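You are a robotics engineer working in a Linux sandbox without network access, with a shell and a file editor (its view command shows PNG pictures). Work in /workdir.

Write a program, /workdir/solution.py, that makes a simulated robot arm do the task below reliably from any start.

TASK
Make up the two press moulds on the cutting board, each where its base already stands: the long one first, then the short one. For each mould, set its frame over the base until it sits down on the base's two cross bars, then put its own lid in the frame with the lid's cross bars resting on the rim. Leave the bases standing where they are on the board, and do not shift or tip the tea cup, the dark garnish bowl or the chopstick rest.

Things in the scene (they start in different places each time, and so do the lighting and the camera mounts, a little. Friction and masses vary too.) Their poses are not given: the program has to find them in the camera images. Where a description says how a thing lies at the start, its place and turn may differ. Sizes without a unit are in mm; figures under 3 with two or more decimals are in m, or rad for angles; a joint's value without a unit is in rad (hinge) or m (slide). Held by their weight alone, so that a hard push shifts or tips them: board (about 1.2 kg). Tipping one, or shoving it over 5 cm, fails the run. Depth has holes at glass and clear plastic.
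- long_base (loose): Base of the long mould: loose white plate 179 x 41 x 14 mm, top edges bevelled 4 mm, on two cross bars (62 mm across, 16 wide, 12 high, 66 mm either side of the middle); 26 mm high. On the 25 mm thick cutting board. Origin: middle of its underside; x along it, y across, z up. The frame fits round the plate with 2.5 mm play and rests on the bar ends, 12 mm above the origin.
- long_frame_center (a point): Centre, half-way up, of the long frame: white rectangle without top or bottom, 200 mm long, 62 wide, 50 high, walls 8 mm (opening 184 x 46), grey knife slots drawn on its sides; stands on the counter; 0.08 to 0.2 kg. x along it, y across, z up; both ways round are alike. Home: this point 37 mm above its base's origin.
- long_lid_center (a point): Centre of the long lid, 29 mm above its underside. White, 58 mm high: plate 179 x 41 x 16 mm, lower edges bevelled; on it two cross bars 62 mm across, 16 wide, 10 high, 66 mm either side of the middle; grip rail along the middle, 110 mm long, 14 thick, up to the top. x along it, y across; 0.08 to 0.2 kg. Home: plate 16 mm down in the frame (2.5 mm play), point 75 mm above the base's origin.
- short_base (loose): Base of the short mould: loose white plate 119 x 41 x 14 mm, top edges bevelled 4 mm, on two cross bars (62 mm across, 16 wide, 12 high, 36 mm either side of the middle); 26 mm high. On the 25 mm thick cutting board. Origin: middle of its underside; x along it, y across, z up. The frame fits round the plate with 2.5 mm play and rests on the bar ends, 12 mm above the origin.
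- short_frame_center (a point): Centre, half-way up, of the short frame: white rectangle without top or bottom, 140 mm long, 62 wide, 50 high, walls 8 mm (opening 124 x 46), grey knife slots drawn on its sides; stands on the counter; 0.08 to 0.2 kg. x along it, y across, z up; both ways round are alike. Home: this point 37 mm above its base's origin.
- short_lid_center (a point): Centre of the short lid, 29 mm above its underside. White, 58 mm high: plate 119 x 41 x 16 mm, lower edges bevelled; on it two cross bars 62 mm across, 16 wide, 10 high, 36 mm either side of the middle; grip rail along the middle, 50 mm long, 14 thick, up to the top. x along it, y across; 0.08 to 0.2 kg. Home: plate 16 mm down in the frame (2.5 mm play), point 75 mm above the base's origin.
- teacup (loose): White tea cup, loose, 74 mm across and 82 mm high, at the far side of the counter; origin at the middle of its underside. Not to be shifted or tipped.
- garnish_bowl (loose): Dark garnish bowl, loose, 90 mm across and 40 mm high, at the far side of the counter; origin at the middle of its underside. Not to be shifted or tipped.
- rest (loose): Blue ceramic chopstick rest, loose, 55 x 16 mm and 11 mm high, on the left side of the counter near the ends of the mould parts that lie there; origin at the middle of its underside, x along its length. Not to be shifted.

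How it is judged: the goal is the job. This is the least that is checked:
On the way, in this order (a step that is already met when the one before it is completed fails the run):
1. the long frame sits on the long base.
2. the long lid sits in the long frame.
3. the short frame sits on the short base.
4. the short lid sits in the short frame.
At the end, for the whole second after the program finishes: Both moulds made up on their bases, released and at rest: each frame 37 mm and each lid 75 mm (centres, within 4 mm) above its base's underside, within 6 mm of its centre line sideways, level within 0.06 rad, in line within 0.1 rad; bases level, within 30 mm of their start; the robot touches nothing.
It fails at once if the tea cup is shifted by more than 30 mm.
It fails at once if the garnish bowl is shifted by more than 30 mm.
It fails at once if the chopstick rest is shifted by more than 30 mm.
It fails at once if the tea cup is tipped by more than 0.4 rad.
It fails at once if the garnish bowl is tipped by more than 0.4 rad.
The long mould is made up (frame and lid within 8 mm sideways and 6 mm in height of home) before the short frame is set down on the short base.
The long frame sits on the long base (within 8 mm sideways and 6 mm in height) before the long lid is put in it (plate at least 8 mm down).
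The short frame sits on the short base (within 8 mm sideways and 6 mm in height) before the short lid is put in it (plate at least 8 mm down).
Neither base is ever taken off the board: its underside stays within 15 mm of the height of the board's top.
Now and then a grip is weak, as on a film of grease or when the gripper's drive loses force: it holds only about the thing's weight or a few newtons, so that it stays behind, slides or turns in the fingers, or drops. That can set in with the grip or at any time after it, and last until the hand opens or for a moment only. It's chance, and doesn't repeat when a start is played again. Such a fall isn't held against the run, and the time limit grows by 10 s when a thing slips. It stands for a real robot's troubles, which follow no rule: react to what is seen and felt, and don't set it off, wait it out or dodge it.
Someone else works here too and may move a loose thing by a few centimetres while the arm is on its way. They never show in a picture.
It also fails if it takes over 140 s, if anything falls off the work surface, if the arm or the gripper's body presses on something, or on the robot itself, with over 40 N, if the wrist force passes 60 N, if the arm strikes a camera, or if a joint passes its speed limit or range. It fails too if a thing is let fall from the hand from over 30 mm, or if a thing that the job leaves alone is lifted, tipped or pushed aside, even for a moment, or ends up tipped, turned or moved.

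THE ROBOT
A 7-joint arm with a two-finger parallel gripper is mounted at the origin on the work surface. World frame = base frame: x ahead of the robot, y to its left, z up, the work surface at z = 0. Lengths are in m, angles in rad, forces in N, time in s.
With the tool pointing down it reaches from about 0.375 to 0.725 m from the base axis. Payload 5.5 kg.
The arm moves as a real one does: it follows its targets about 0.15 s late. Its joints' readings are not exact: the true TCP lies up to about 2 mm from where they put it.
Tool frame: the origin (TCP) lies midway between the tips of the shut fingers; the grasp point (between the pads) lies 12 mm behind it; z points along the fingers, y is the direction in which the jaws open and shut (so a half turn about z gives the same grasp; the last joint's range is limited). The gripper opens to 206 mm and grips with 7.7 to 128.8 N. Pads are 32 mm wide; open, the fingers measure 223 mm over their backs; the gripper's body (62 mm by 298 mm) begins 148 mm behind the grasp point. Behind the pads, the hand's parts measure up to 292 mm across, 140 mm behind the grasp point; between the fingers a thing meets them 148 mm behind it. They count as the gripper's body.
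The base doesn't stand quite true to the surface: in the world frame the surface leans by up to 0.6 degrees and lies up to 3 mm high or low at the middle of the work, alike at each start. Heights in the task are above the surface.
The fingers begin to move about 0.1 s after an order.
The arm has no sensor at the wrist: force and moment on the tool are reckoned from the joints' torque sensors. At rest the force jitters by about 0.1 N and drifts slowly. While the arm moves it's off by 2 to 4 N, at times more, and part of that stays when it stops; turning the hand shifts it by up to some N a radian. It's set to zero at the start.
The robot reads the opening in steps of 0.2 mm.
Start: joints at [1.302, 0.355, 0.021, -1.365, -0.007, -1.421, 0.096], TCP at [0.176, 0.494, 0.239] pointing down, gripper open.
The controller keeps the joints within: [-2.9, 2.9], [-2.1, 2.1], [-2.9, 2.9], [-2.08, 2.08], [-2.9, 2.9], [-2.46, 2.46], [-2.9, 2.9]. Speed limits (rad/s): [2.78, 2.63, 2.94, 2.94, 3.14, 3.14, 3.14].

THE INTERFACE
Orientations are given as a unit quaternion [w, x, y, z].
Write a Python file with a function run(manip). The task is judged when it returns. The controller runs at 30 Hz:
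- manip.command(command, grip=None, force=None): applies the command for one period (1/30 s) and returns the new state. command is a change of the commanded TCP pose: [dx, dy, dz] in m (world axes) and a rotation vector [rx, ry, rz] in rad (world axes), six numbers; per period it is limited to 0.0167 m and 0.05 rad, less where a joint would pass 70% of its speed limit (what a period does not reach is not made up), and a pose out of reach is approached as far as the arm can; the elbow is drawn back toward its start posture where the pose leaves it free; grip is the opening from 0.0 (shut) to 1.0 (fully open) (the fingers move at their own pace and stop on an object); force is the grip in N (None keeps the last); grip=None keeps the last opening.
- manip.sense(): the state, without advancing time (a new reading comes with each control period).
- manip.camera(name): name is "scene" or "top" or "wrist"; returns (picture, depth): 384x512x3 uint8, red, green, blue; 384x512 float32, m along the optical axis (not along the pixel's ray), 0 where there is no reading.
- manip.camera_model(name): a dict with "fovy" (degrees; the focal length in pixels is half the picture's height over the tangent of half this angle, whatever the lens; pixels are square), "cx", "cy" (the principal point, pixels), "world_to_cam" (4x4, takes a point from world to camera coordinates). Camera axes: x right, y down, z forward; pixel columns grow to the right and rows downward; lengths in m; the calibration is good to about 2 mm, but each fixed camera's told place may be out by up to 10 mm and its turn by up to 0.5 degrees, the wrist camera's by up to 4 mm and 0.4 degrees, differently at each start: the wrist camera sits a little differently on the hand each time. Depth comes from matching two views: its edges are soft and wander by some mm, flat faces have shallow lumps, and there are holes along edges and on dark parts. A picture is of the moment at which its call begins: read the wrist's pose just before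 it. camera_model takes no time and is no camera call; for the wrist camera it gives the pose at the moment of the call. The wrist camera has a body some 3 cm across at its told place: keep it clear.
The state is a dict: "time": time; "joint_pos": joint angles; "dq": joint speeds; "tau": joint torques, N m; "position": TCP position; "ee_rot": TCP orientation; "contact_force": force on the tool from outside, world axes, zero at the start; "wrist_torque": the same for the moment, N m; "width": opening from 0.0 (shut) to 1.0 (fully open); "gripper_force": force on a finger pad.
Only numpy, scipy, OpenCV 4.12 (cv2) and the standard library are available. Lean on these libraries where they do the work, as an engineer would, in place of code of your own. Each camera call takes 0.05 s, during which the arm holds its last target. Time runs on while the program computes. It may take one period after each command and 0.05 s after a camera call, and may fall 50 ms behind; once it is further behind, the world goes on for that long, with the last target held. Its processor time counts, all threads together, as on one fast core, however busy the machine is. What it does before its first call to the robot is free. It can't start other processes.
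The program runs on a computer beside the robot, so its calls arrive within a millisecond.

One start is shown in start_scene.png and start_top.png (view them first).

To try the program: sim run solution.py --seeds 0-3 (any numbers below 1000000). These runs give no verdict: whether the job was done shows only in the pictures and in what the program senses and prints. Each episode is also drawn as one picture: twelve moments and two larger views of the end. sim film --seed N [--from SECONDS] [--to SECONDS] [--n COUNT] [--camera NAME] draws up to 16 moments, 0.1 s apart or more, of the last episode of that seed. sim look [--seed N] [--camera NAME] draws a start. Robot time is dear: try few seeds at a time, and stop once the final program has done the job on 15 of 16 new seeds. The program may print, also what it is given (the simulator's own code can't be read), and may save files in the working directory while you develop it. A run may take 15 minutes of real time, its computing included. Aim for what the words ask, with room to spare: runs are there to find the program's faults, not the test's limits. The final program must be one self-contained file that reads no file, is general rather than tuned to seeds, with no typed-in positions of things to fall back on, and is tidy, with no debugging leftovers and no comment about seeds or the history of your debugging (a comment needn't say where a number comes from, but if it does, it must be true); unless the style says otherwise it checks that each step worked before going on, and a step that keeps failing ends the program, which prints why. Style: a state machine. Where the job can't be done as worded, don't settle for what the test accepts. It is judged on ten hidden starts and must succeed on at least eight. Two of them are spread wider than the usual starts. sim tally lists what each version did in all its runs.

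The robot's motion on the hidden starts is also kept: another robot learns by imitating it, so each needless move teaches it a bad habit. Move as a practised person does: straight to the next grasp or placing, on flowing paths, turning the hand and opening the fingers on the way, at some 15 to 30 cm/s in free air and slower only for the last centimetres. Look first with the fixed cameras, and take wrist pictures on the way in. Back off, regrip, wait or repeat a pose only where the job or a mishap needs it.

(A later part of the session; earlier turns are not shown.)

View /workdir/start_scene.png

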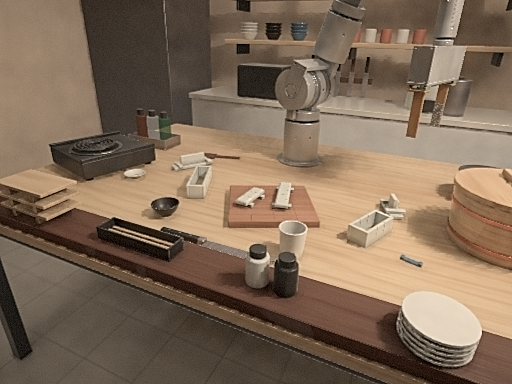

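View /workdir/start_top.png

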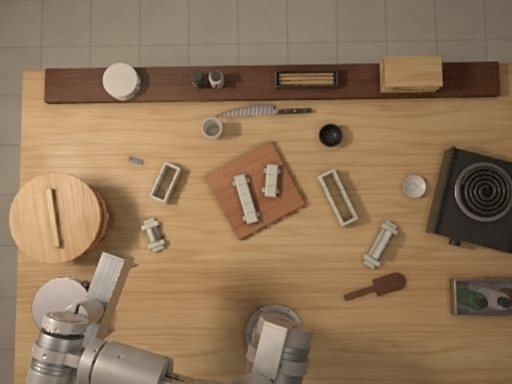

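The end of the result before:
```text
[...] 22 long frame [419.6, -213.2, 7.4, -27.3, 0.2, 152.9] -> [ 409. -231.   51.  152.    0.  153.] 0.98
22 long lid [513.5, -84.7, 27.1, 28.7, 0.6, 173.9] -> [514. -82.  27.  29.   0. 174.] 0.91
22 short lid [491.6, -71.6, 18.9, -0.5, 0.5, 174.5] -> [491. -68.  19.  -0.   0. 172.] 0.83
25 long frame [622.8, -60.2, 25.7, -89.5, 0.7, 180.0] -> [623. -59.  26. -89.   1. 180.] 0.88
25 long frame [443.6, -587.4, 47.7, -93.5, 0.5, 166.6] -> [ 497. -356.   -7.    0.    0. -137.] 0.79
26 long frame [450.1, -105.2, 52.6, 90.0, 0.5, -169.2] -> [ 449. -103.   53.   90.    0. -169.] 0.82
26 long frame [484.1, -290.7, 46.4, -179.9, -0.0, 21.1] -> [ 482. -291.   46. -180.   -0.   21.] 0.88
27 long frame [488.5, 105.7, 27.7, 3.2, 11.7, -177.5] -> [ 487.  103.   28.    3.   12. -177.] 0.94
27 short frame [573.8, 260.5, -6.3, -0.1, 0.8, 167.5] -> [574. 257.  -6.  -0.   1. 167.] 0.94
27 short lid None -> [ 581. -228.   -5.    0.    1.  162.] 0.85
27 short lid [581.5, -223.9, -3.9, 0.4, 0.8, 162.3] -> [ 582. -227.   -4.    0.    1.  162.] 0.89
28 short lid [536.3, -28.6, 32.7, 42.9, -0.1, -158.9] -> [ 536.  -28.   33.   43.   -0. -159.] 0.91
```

```bash
cd /workdir; sim run drop.py --seeds 30-33; awk 'length>104' solution.py; wc -l solution.py; sed -n 1,420p solution.py
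```

```text
seed 30: ran (60.74 s, 1.06 s of it while the program computed)
  peaks (forces smoothed over 0.04 s; joint_speed as a share of its limit): {'wrist_N': 22.81, 'joint_speed': 0.5}
  printed:
    7.5 s, long frame: it slipped from the fingers
    19.6 s, long lid: it slipped from the fingers
    30.3 s, short frame: it slipped from the fingers
    36.0 s, short frame: it has to be stood upright in the clear first
    52.5 s, short lid: it slipped from the fingers
    both moulds are made up
    log 31
seed 31: ran (57.63 s, 0.97 s of it while the program computed)
  peaks (forces smoothed over 0.04 s; joint_speed as a share of its limit): {'wrist_N': 25.65, 'joint_speed': 0.66}; upsets: ['long_frame was moved 18 mm at 1.7 s']
  printed:
    6.2 s, long frame: it slipped from the fingers
    11.1 s, long lid: it slipped from the fingers
    21.5 s, short frame: it slipped from the fingers
    31.1 s, short lid: it slipped from the fingers
    34.8 s, short lid: it has to be stood upright in the clear first
    43.6 s, short lid: it has to be stood upright in the clear first
    both moulds are made up
    log 29
seed 32: ran (60.51 s, 0.92 s of it while the program computed)
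  peaks (forces smoothed over 0.04 s; joint_speed as a share of its limit): {'wrist_N': 24.11, 'joint_speed': 0.54}
  printed:
    5.3 s, long frame: it slipped from the fingers
    15.0 s, long lid: it slipped from the fingers
    28.2 s, short frame: it slipped from the fingers
    34.4 s, short frame: it has to be stood upright in the clear first
    50.9 s, short lid: it slipped from the fingers
    both moulds are made up
    log 30
seed 33: ran (78.73 s, 1.27 s of it while the program computed)
  peaks (forces smoothed over 0.04 s; joint_speed as a share of its limit): {'wrist_N': 21.86, 'joint_speed': 0.67}; upsets: ['long_frame was moved 18 mm at 3.8 s']
  printed:
    7.9 s, long frame: it slipped from the fingers
    13.0 s, long frame: it has to be stood upright in the clear first
    32.2 s, long lid: it slipped from the fingers
    43.0 s, short frame: it slipped from the fingers
    56.3 s, short lid: it slipped from the fingers
    63.2 s, short lid: it is not held square
    both moulds are made up
    log 32
seed 30 drawn, picture: /workdir/pics/film_42_30.png
seed 31 drawn, picture: /workdir/pics/film_42_31.png
seed 32 drawn, picture: /workdir/pics/film_42_32.png
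seed 33 drawn, picture: /workdir/pics/film_42_33.png
4 run
        face = box[:3] + normal * box[3 + axis] + grid(*(others @ box[3:]), SKIN).reshape(-1, 2) @ others
        unmoved = self.observe(arm.look(), part) and miss_between(goal, part.pose @ grip.pose)[2] < 0.005
1176 solution.py
"""Make up two press moulds: frame over base, lid into frame, long mould first.

The overhead camera gives a rough layout. Wrist depth pictures taken on the way
refine each goal, and show the part in the hand together with its seat, so that
the camera's mounting error cancels when the part is set down.

Poses are 4x4 matrices. A part's origin is the middle of its underside, x along
it, z up. The hand's pose is the tool frame turned so that its z points up too.
"""
import itertools
from collections import Counter, deque, namedtuple

import cv2
import numpy as np
from scipy.sparse.csgraph import connected_components
from scipy.spatial import KDTree
from scipy.spatial.transform import Rotation

cv2.setNumThreads(1)

# ---------------------------------------------------------------- geometry

UPRIGHT = np.diag([1.0, -1.0, -1.0, 1.0])      # tool frame <-> hand frame
HALF_TURN = np.diag([-1.0, -1.0, 1.0, 1.0])


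def make_pose(position=(0, 0, 0), rotvec=(0, 0, 0)):
    pose = np.eye(4)
    pose[:3, :3] = cv2.Rodrigues(np.array(rotvec, float))[0]
    pose[:3, 3] = position
    return pose


def transform(pose, points):
    return points @ pose[:3, :3].T + pose[:3, 3]


def yaw_of(pose):
    return np.arctan2(pose[1, 0], pose[0, 0])


def tilt_of(pose):
    return np.arccos(np.clip(pose[2, 2], -1, 1))


def levelled(pose, pivot):
    """The pose with a tilt that is mere noise taken out, about the height `pivot`."""
    if tilt_of(pose) > 0.04:
        return pose
    return make_pose(pose[:3, 3] + pivot * (pose[:3, 2] - (0, 0, 1)), (0, 0, yaw_of(pose)))


def wrap(angle):
    return (angle + np.pi) % (2 * np.pi) - np.pi


def capped(vector, limit):
    return vector * min(1.0, limit / max(np.linalg.norm(vector), 1e-12))


def distance_to_segment(point, start, end):
    span = end - start
    share = np.clip((point - start) @ span / max(span @ span, 1e-12), 0, 1)
    return np.linalg.norm(point - start - share * span)


# ---------------------------------------------------------------- part models

BOARD = 0.025           # thickness of the cutting board
BAND = 0.004            # a reading this near a face's height lies on that face
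CELL = 0.003            # grid of the coarse wrist search
SKIN = 0.003            # spacing of the samples on a part's surface
PROFILE = np.linspace(-0.004, 0.004, 17)       # samples across an edge
RING = 0.007            # free margin expected round an outline
TRACK_REACH = 0.066     # how far from its last place a part is searched for in a wrist picture
TRACK_ANGLES = np.radians(np.arange(-30, 31, 5))
SURVEY_CELL = 0.005     # grid of the overhead search, laid at the height SURVEY_PLANE
SURVEY_PLANE = 0.035
SURVEY_ANGLES = np.radians(np.arange(0, 180, 7.5))
MIN_SHARE = 0.55        # share of a heap of points that a fitted part must explain


def part_boxes(kind, length):
    """A part as rows of (centre, half size); length is that of the mould's frame."""
    half, plate, bar = length / 2, length / 2 - 0.0105, length / 2 - 0.034
    if kind == "frame":
        rows = [(0, s * 0.027, 0.025, half, 0.004, 0.025) for s in (-1, 1)]
        rows += [(s * (half - 0.004), 0, 0.025, 0.004, 0.031, 0.025) for s in (-1, 1)]
    elif kind == "base":
        rows = [(0, 0, 0.019, plate, 0.0205, 0.007)]
        rows += [(s * bar, 0, 0.006, 0.008, 0.031, 0.006) for s in (-1, 1)]
    else:
        rows = [(0, 0, 0.008, plate, 0.0205, 0.008), (0, 0, 0.037, half - 0.045, 0.007, 0.021)]
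        rows += [(s * bar, 0, 0.021, 0.008, 0.031, 0.005) for s in (-1, 1)]
    return np.array(rows)


def outline_distance(boxes, xy):
    """Signed distance from points to the boxes' joint outline, seen from above."""
    excess = np.abs(xy[..., None, :] - boxes[:, :2]) - boxes[:, 3:5]
    return excess.max(-1).min(-1)


def solid_distance(boxes, pose, points):
    """Signed distance from world points to the boxes standing at `pose`."""
    local = transform(np.linalg.inv(pose), points)
    return (np.abs(local[:, None] - boxes[:, :3]) - boxes[:, 3:]).max(-1).min(-1)


def height_range(boxes, pose):
    """Lowest and highest point of the boxes standing at `pose`."""
    middles, spans = transform(pose, boxes[:, :3])[:, 2], boxes[:, 3:] @ np.abs(pose[2, :3])
    return (middles - spans).min(), (middles + spans).max()


def grid(half_x, half_y, cell):
    """Cell centres, symmetric about the origin, with shape (rows, columns, 2)."""
    nx, ny = int(half_x / cell), int(half_y / cell)
    return np.stack(np.mgrid[-nx:nx + 1, -ny:ny + 1], -1) * cell


def at_height(xy, z):
    return np.concatenate([xy, np.full(xy.shape[:-1] + (1,), z)], -1)


def turned(xy, angle):
    c, s = np.cos(angle), np.sin(angle)
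    return xy @ np.array([[c, s], [-s, c]])


def surface_samples(boxes):
    """Points on the outside of the boxes, and their normals."""
    points, normals = [], []
    for box, axis, sign in itertools.product(boxes, range(3), (-1, 1)):
        normal, others = sign * np.eye(3)[axis], np.delete(np.eye(3), axis, 0)
        face = box[:3] + normal * box[3 + axis] + grid(*(others @ box[3:]), SKIN).reshape(-1, 2) @ others
        points.append(face[solid_distance(boxes, np.eye(4), face + 0.001 * normal) > 0.0005])
        normals.append(np.tile(normal, (len(points[-1]), 1)))
    return np.vstack(points), np.vstack(normals)


class Shape:
    """What a camera sees of a part: its upward faces, their edges, and its whole skin."""

    def __init__(self, kind, length):
        self.boxes = boxes = part_boxes(kind, length)
        bevel = 0.004 * (kind == "base")
        self.half = (np.abs(boxes[:, :2]) + boxes[:, 3:5]).max(0)
        tops = np.round(boxes[:, 2] + boxes[:, 5], 4)
        self.levels = np.unique(tops)
        self.top = self.levels[-1]
        self.sections = [boxes[np.abs(z - BAND - boxes[:, 2]) < boxes[:, 5]] for z in self.levels]
        self._templates = {}
        xy = grid(*(self.half + RING), CELL).reshape(-1, 2)
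        faces, edges, normals, cuts = [], [], [], []
        for z, section in zip(self.levels, self.sections):
            on_face = outline_distance(boxes[tops == z], xy) < -0.0025
            if z < self.top:
                on_face &= outline_distance(boxes[tops > z], xy) > 0.003
            faces.append(at_height(xy[on_face], z))
            for box, axis, sign in itertools.product(boxes[tops == z], (0, 1), (-1, 1)):
                normal, along = sign * np.eye(2)[axis], np.eye(2)[1 - axis]
                steps = np.arange(0.003 - box[4 - axis], box[4 - axis] - 0.0029, 0.002)
                points = box[:2] + normal * box[3 + axis] + steps[:, None] * along
                points = points[outline_distance(section, points + 0.004 * normal) > 0.002]
                edges.append(at_height(points, z - bevel * (z == self.top)))
                cuts.append(np.full(len(points), z - min(box[5] + bevel / 2, 0.014)))
                normals.append(np.tile([*normal, 0], (len(points), 1)))
        self.faces = np.vstack(faces)
        self.skin, self.skin_normals = surface_samples(boxes)
        self.edges, self.normals = np.vstack(edges), np.vstack(normals)
        self.cuts = np.concatenate(cuts)    # height that divides solid from free at each edge
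        # Edges that must show: those of a lid's plate vanish when it sits flush in its frame.
        self.telling = (self.edges[:, 2] > 0.02) | (kind != "lid")
        for angle in TRACK_ANGLES:
            self.templates(angle)

    def templates(self, angle):
        """Per level, +1 inside the outline and -1 in the margin, at the given turn."""
        key = round(angle, 3)
        if key not in self._templates:
            reach = self.half + RING
            size = np.abs(turned(np.diag(reach), angle)).sum(0)
            xy = turned(grid(*size, CELL), -angle)
            gaps = [outline_distance(section, xy) for section in self.sections]
            weight = np.where(np.abs(xy[..., 0]) > self.half[0] - 2 * RING, 3, 1)   # ends fix x
            self._templates[key] = [
                (np.clip(-gap / CELL, -1, 1) * (gap < RING) * weight).astype(np.float32)
                for gap in gaps]
        return self._templates[key]


# ---------------------------------------------------------------- perception

Fit = namedtuple("Fit", "pose agreement sure")


class View:
    """One picture, with its camera's pose."""

    def __init__(self, model, picture, depth, shift=(0, 0, 0)):
        self.picture, self.depth = picture, depth
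        self.focal = depth.shape[0] / 2 / np.tan(np.radians(model["fovy"]) / 2)
        self.centre = np.array([model["cx"], model["cy"]])
        self.pose = make_pose(shift) @ np.linalg.inv(model["world_to_cam"])
        self.counter = self._fit_counter()

    def cloud(self, stride, step=np.inf):
        """World points and colours of every stride-th pixel, except at jumps over `step`."""
        jumps = cv2.morphologyEx(self.depth, cv2.MORPH_GRADIENT, np.ones((3, 3)))
        v, u = np.nonzero(((self.depth > 0) & (jumps < step))[::stride, ::stride])
        v, u = v * stride, u * stride
        rays = at_height((np.c_[u, v] - self.centre) / self.focal, 1.0)
        return transform(self.pose, rays * self.depth[v, u, None]), self.picture[v, u]

    def _fit_counter(self):
        points = self.cloud(8)[0]
        rows, plane = at_height(points[:, :2], 1.0), np.zeros(3)
        for tolerance in (0.016, 0.006, 0.004):
            near = np.abs(points[:, 2] - rows @ plane) < tolerance
            if near.sum() > 50:
                plane = np.linalg.lstsq(rows[near], points[near, 2], rcond=None)[0]
        return plane

    def counter_height(self, position):
        return self.counter @ (position[0], position[1], 1.0)

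    def project(self, pose, points):
        """Pixels and depths of points given in the frame `pose`."""
        local = transform(np.linalg.inv(self.pose) @ pose, points)
        depth = np.maximum(local[..., 2], 1e-3)
        return local[..., :2] / depth[..., None] * self.focal + self.centre, depth

    def reading(self, pixels):
        """Depth at the pixels: NaN at holes, and 0, as if hidden, outside the picture."""
        u, v = np.moveaxis(np.rint(pixels).astype(int), -1, 0)
        rows, columns = self.depth.shape
        inside = (u >= 0) & (u < columns) & (v >= 0) & (v < rows)
        depth = self.depth[v * inside, u * inside]
        return np.where(inside, np.where(depth > 0, depth, np.nan), 0)

    def rise(self, pose, points):
        """How far above each point (along z of `pose`) its ray meets a surface."""
        pixels, depth = self.project(pose, points)
        eye = (np.linalg.inv(pose) @ self.pose)[2, 3]
        return (eye - points[..., 2]) * (1 - self.reading(pixels) / depth)


def evidence(rise):
    """+1 on a face, -1 where the ray passes it by, 0 where nothing can be told."""
    return (np.abs(rise) <= BAND).astype(np.float32) - (rise < -BAND)


def search(view, shape, guess, reach, angles):
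    """Best match of the outlines within `reach` of the guess, in the guess's plane."""
    span = np.linalg.norm(shape.half + RING) + reach + CELL
    xy = grid(span, span, CELL)
    maps = [evidence(view.rise(guess, at_height(xy, z))) for z in shape.levels]
    shifts = grid(reach, reach, CELL)
    stay_put = np.linalg.norm(shifts, axis=-1) / CELL
    best = (-np.inf, None)
    for angle in angles:
        score = -stay_put - 20 * abs(angle)
        for level_map, template in zip(maps, shape.templates(angle)):
            i, j = (len(xy) - len(shifts) + 1 - np.array(template.shape)) // 2
            window = level_map[i:len(xy) - i, j:len(xy) - j]
            score = score + cv2.matchTemplate(window, template, cv2.TM_CCORR)
        if score.max() > best[0]:
            shift = shifts[np.unravel_index(score.argmax(), score.shape)]
            best = (score.max(), make_pose((*shift, 0), (0, 0, angle)))
    return guess @ best[1]


def robust_solve(rows, values, scale, prior):
    """Least squares with Cauchy weights; `prior` holds unobserved unknowns at zero."""
    solution, weights = np.zeros(3), np.ones(len(values))
    for _ in range(3):
        weighted = rows.T * weights
        solution = np.linalg.solve(weighted @ rows + np.diag(prior), weighted @ values)
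        weights = 1 / (1 + ((values - rows @ solution) / scale) ** 2)
    return solution


def edge_offsets(view, shape, pose):
    """Per edge sample: how far out the edge is seen, whether it is in view, whether found."""
    eye = (np.linalg.inv(pose) @ view.pose)[:3, 3]
    points = shape.edges.copy()
    wall_in_view = ((eye - points) * shape.normals).sum(1) > 0
    points[wall_in_view, 2] = shape.cuts[wall_in_view]
    profiles = points[:, None] + PROFILE[:, None] * shape.normals[:, None]
    heights = view.rise(pose, profiles) + points[:, 2:]
    solid = np.where(np.isnan(heights), 0.5, heights > shape.cuts[:, None])
    beyond = view.rise(pose, points + 0.007 * shape.normals) + points[:, 2]
    in_view = ~(np.c_[heights, beyond] > shape.edges[:, 2:] + 2 * BAND).any(1)
    solid *= np.cumprod(solid > 0, axis=1)      # what stands past a gap is something else
    found = in_view & (solid[:, 0] > 0) & (solid[:, -1] < 1) & (solid.max(1) == 1)
    return (solid - 0.5).sum(1) * (PROFILE[1] - PROFILE[0]), in_view, found


def refine(view, shape, pose):
    """Fit height and tilt to the faces, and place and turn to their edges."""
    (x, y, _), (nx, ny, _) = shape.edges.T, shape.normals.T
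    edge_rows = np.c_[nx, ny, x * ny - y * nx]
    face_rows = np.c_[np.ones(len(shape.faces)), shape.faces[:, 1], -shape.faces[:, 0]]
    pivot = make_pose((0, 0, shape.top))
    for tolerance in (0.007, BAND, BAND):
        rise = view.rise(pose, shape.faces)
        near = np.abs(rise) < tolerance
        lift, roll, pitch = robust_solve(face_rows[near], rise[near], 0.001, (1, 1e-3, 1e-3))
        pose = pose @ pivot @ make_pose((0, 0, lift), (roll, pitch, 0)) @ np.linalg.inv(pivot)
        offsets, in_view, found = edge_offsets(view, shape, pose)
        dx, dy, turn = robust_solve(edge_rows[found], offsets[found], 0.001, (0.3, 0.3, 1e-3))
        pose = pose @ make_pose((dx, dy, 0), (0, 0, turn))

    faces = evidence(view.rise(pose, shape.faces))
    close = found & (np.abs(offsets) < 0.002)
    sides = [in_view & shape.telling & (normal != 0) for normal in (nx, ny)]
    agreement = min((faces > 0).sum() / max(np.abs(faces).sum(), 1),
                    *(close[side].sum() / max(side.sum(), 1) for side in sides))
    information = edge_rows[close].T @ edge_rows[close] + np.diag((1e-3, 1e-3, 1e-6))
    spread = np.sqrt(np.diag(np.linalg.inv(information))) * (1, 1, shape.half[0])
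    sure = agreement > 0.55 and (faces > 0).mean() > 0.12 and spread.max() < 0.6
    return Fit(pose, agreement, sure)


def track(view, shape, guess, reach=TRACK_REACH, angles=TRACK_ANGLES):
    """Fit a part where it was last seen or, failing that, near there."""
    fit = refine(view, shape, guess)
    if fit.sure and fit.agreement > 0.75:
        return fit
    other = refine(view, shape, search(view, shape, guess, reach, angles))
    return max(fit, other, key=lambda f: (f.sure, f.agreement))


def track_held(view, shape, hand, guess):
    """Fit the part in the hand; it may have slid or swung about the line of the pads."""
    fit = refine(view, shape, hand @ guess)
    if fit.sure:
        return fit
    pads = make_pose((0, 0, 0.008))
    square = make_pose(guess[:3, 3])
    slips = [hand @ pads @ make_pose((0, 0, -drop), (0, swing, 0)) @ np.linalg.inv(pads) @ start
             for start in (guess, square)
             for drop in np.arange(-0.01, 0.026, 0.005) for swing in np.arange(-0.6, 0.61, 0.075)]
    best = max(slips, key=lambda pose: evidence(view.rise(pose, shape.faces[::4])).sum())
    return track(view, shape, refine(view, shape, best).pose, 0.024, (0.0,))


def silhouette(shape, angle):
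    """A filter that gives 1 on the part's white outline, seen from above, and 0 on a plain area."""
    xy = turned(grid(0.12, 0.12, SURVEY_CELL), -angle)
    window = (np.abs(xy) - shape.half).max(-1) < 0.014
    template = np.clip(0.5 - (outline_distance(shape.boxes, xy) - 0.0015) / 0.008, 0, 1)
    template = (template - template[window].mean()) * window
    return np.float32(template / (template ** 2).sum())


def redness(colours):
    """Red minus blue as a share of brightness: high on wood, low on the white parts."""
    colours = colours.astype(np.float32)
    return (colours[..., 0] - colours[..., 2]) / (colours.sum(-1) + 1)


def survey_layout(view, parts):
    """Rough poses of the parts, by matching their outlines to the overhead picture."""
    xy = grid(0.4, 0.76, SURVEY_CELL) + (0.48, 0)
    points = at_height(xy, SURVEY_PLANE)
    pixels = view.project(np.eye(4), points)[0].astype(np.float32)
    red = cv2.remap(redness(view.picture), pixels, None, cv2.INTER_LINEAR)
    height = SURVEY_PLANE + view.rise(np.eye(4), points) - at_height(xy, 1.0) @ view.counter
    height = cv2.blur(np.float32(np.clip(np.nan_to_num(height), -0.02, 0.15)), (3, 3))
    tall = np.uint8(height > 0.085)
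    white = np.clip((np.median(red) - red - 0.02) / 0.1, 0, 1).astype(np.float32)
    white[cv2.dilate(tall, np.ones((5, 5))) > 0] = 0
    # A lid's rail stands up, unlike a knife blade or a dish of much the same outline.
    railed = np.clip(cv2.dilate(height, np.ones((5, 5))) / 0.03, 0, 1)

    # A base and a lid look alike from above; a base is the one with the board round it.
    wood = white < 0.2
    raised = cv2.blur(np.float32(wood & (height > BOARD / 2)), (21, 21))
    on_board = raised > 0.5 * cv2.blur(np.float32(wood), (21, 21))
    radius = np.linalg.norm(xy, axis=-1)
    vacant = (radius > 0.3) & (radius < 0.8) & (cv2.dilate(tall, np.ones((13, 13))) == 0)
    poses = {}
    for part in parts:
        is_base = part.kind == "base"
        scores = np.array([cv2.filter2D(white, -1, template) for template in part.silhouettes])
        scores *= (vacant & (on_board == is_base)) * (railed if part.kind == "lid" else 1)
        turn, i, j = np.unravel_index(scores.argmax(), scores.shape)
        if scores[turn, i, j] > 0.55:
            poses[part] = make_pose((*xy[i, j], BOARD * is_base), (0, 0, SURVEY_ANGLES[turn]))
            local = turned(xy - xy[i, j], -SURVEY_ANGLES[turn])
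            vacant &= (np.abs(local) - part.shape.half).max(-1) > 0.025
    return poses


def fit_points(view, shape, pose, points):
    """Fit a part that lies any way to points (ICP); returns its pose and a score up to 1."""
    for scales in ((0.012, 0.008, 0.006, 0.004), (0.004, 0.003, 0.002, 0.002, 0.0015)):
        eye = (np.linalg.inv(pose) @ view.pose)[:3, 3]
        facing = ((eye - shape.skin) * shape.skin_normals).sum(1) > 0.03
        skin, normals = shape.skin[facing], shape.skin_normals[facing]
        tree = KDTree(skin)
        for scale in scales:
            local = transform(np.linalg.inv(pose), points)
            distance, nearest = tree.query(local)
            offset = local - skin[nearest]
            direction = np.where(distance[:, None] > SKIN, offset / distance[:, None], normals[nearest])
            errors = (offset * direction).sum(1)
            rows = np.c_[direction, np.cross(skin[nearest], direction)]
            weighted = rows.T / (1 + (errors / scale) ** 2) ** 1.5
            damping = np.diag([1, 1, 1, 1e-3, 1e-3, 1e-3])
            step = np.linalg.solve(weighted @ rows + damping, weighted @ errors)
            pose = pose @ make_pose(step[:3], step[3:])
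    pixels, depth = view.project(pose, skin)
    nudges = np.array([(-1, -1), (-1, 1), (1, -1), (1, 1)])
    behind = view.reading(pixels + nudges[:, None]).min(0) - depth
    seen_through = (behind > 0.008).sum() / max((behind > -0.004).sum(), 1)
    buried = (transform(pose, shape.skin)[:, 2] < view.counter_height(pose[:3, 3]) - 0.006).mean()
    return pose, (np.abs(errors) < 0.002).mean() * (1 - 5 * seen_through - 10 * buried)
```

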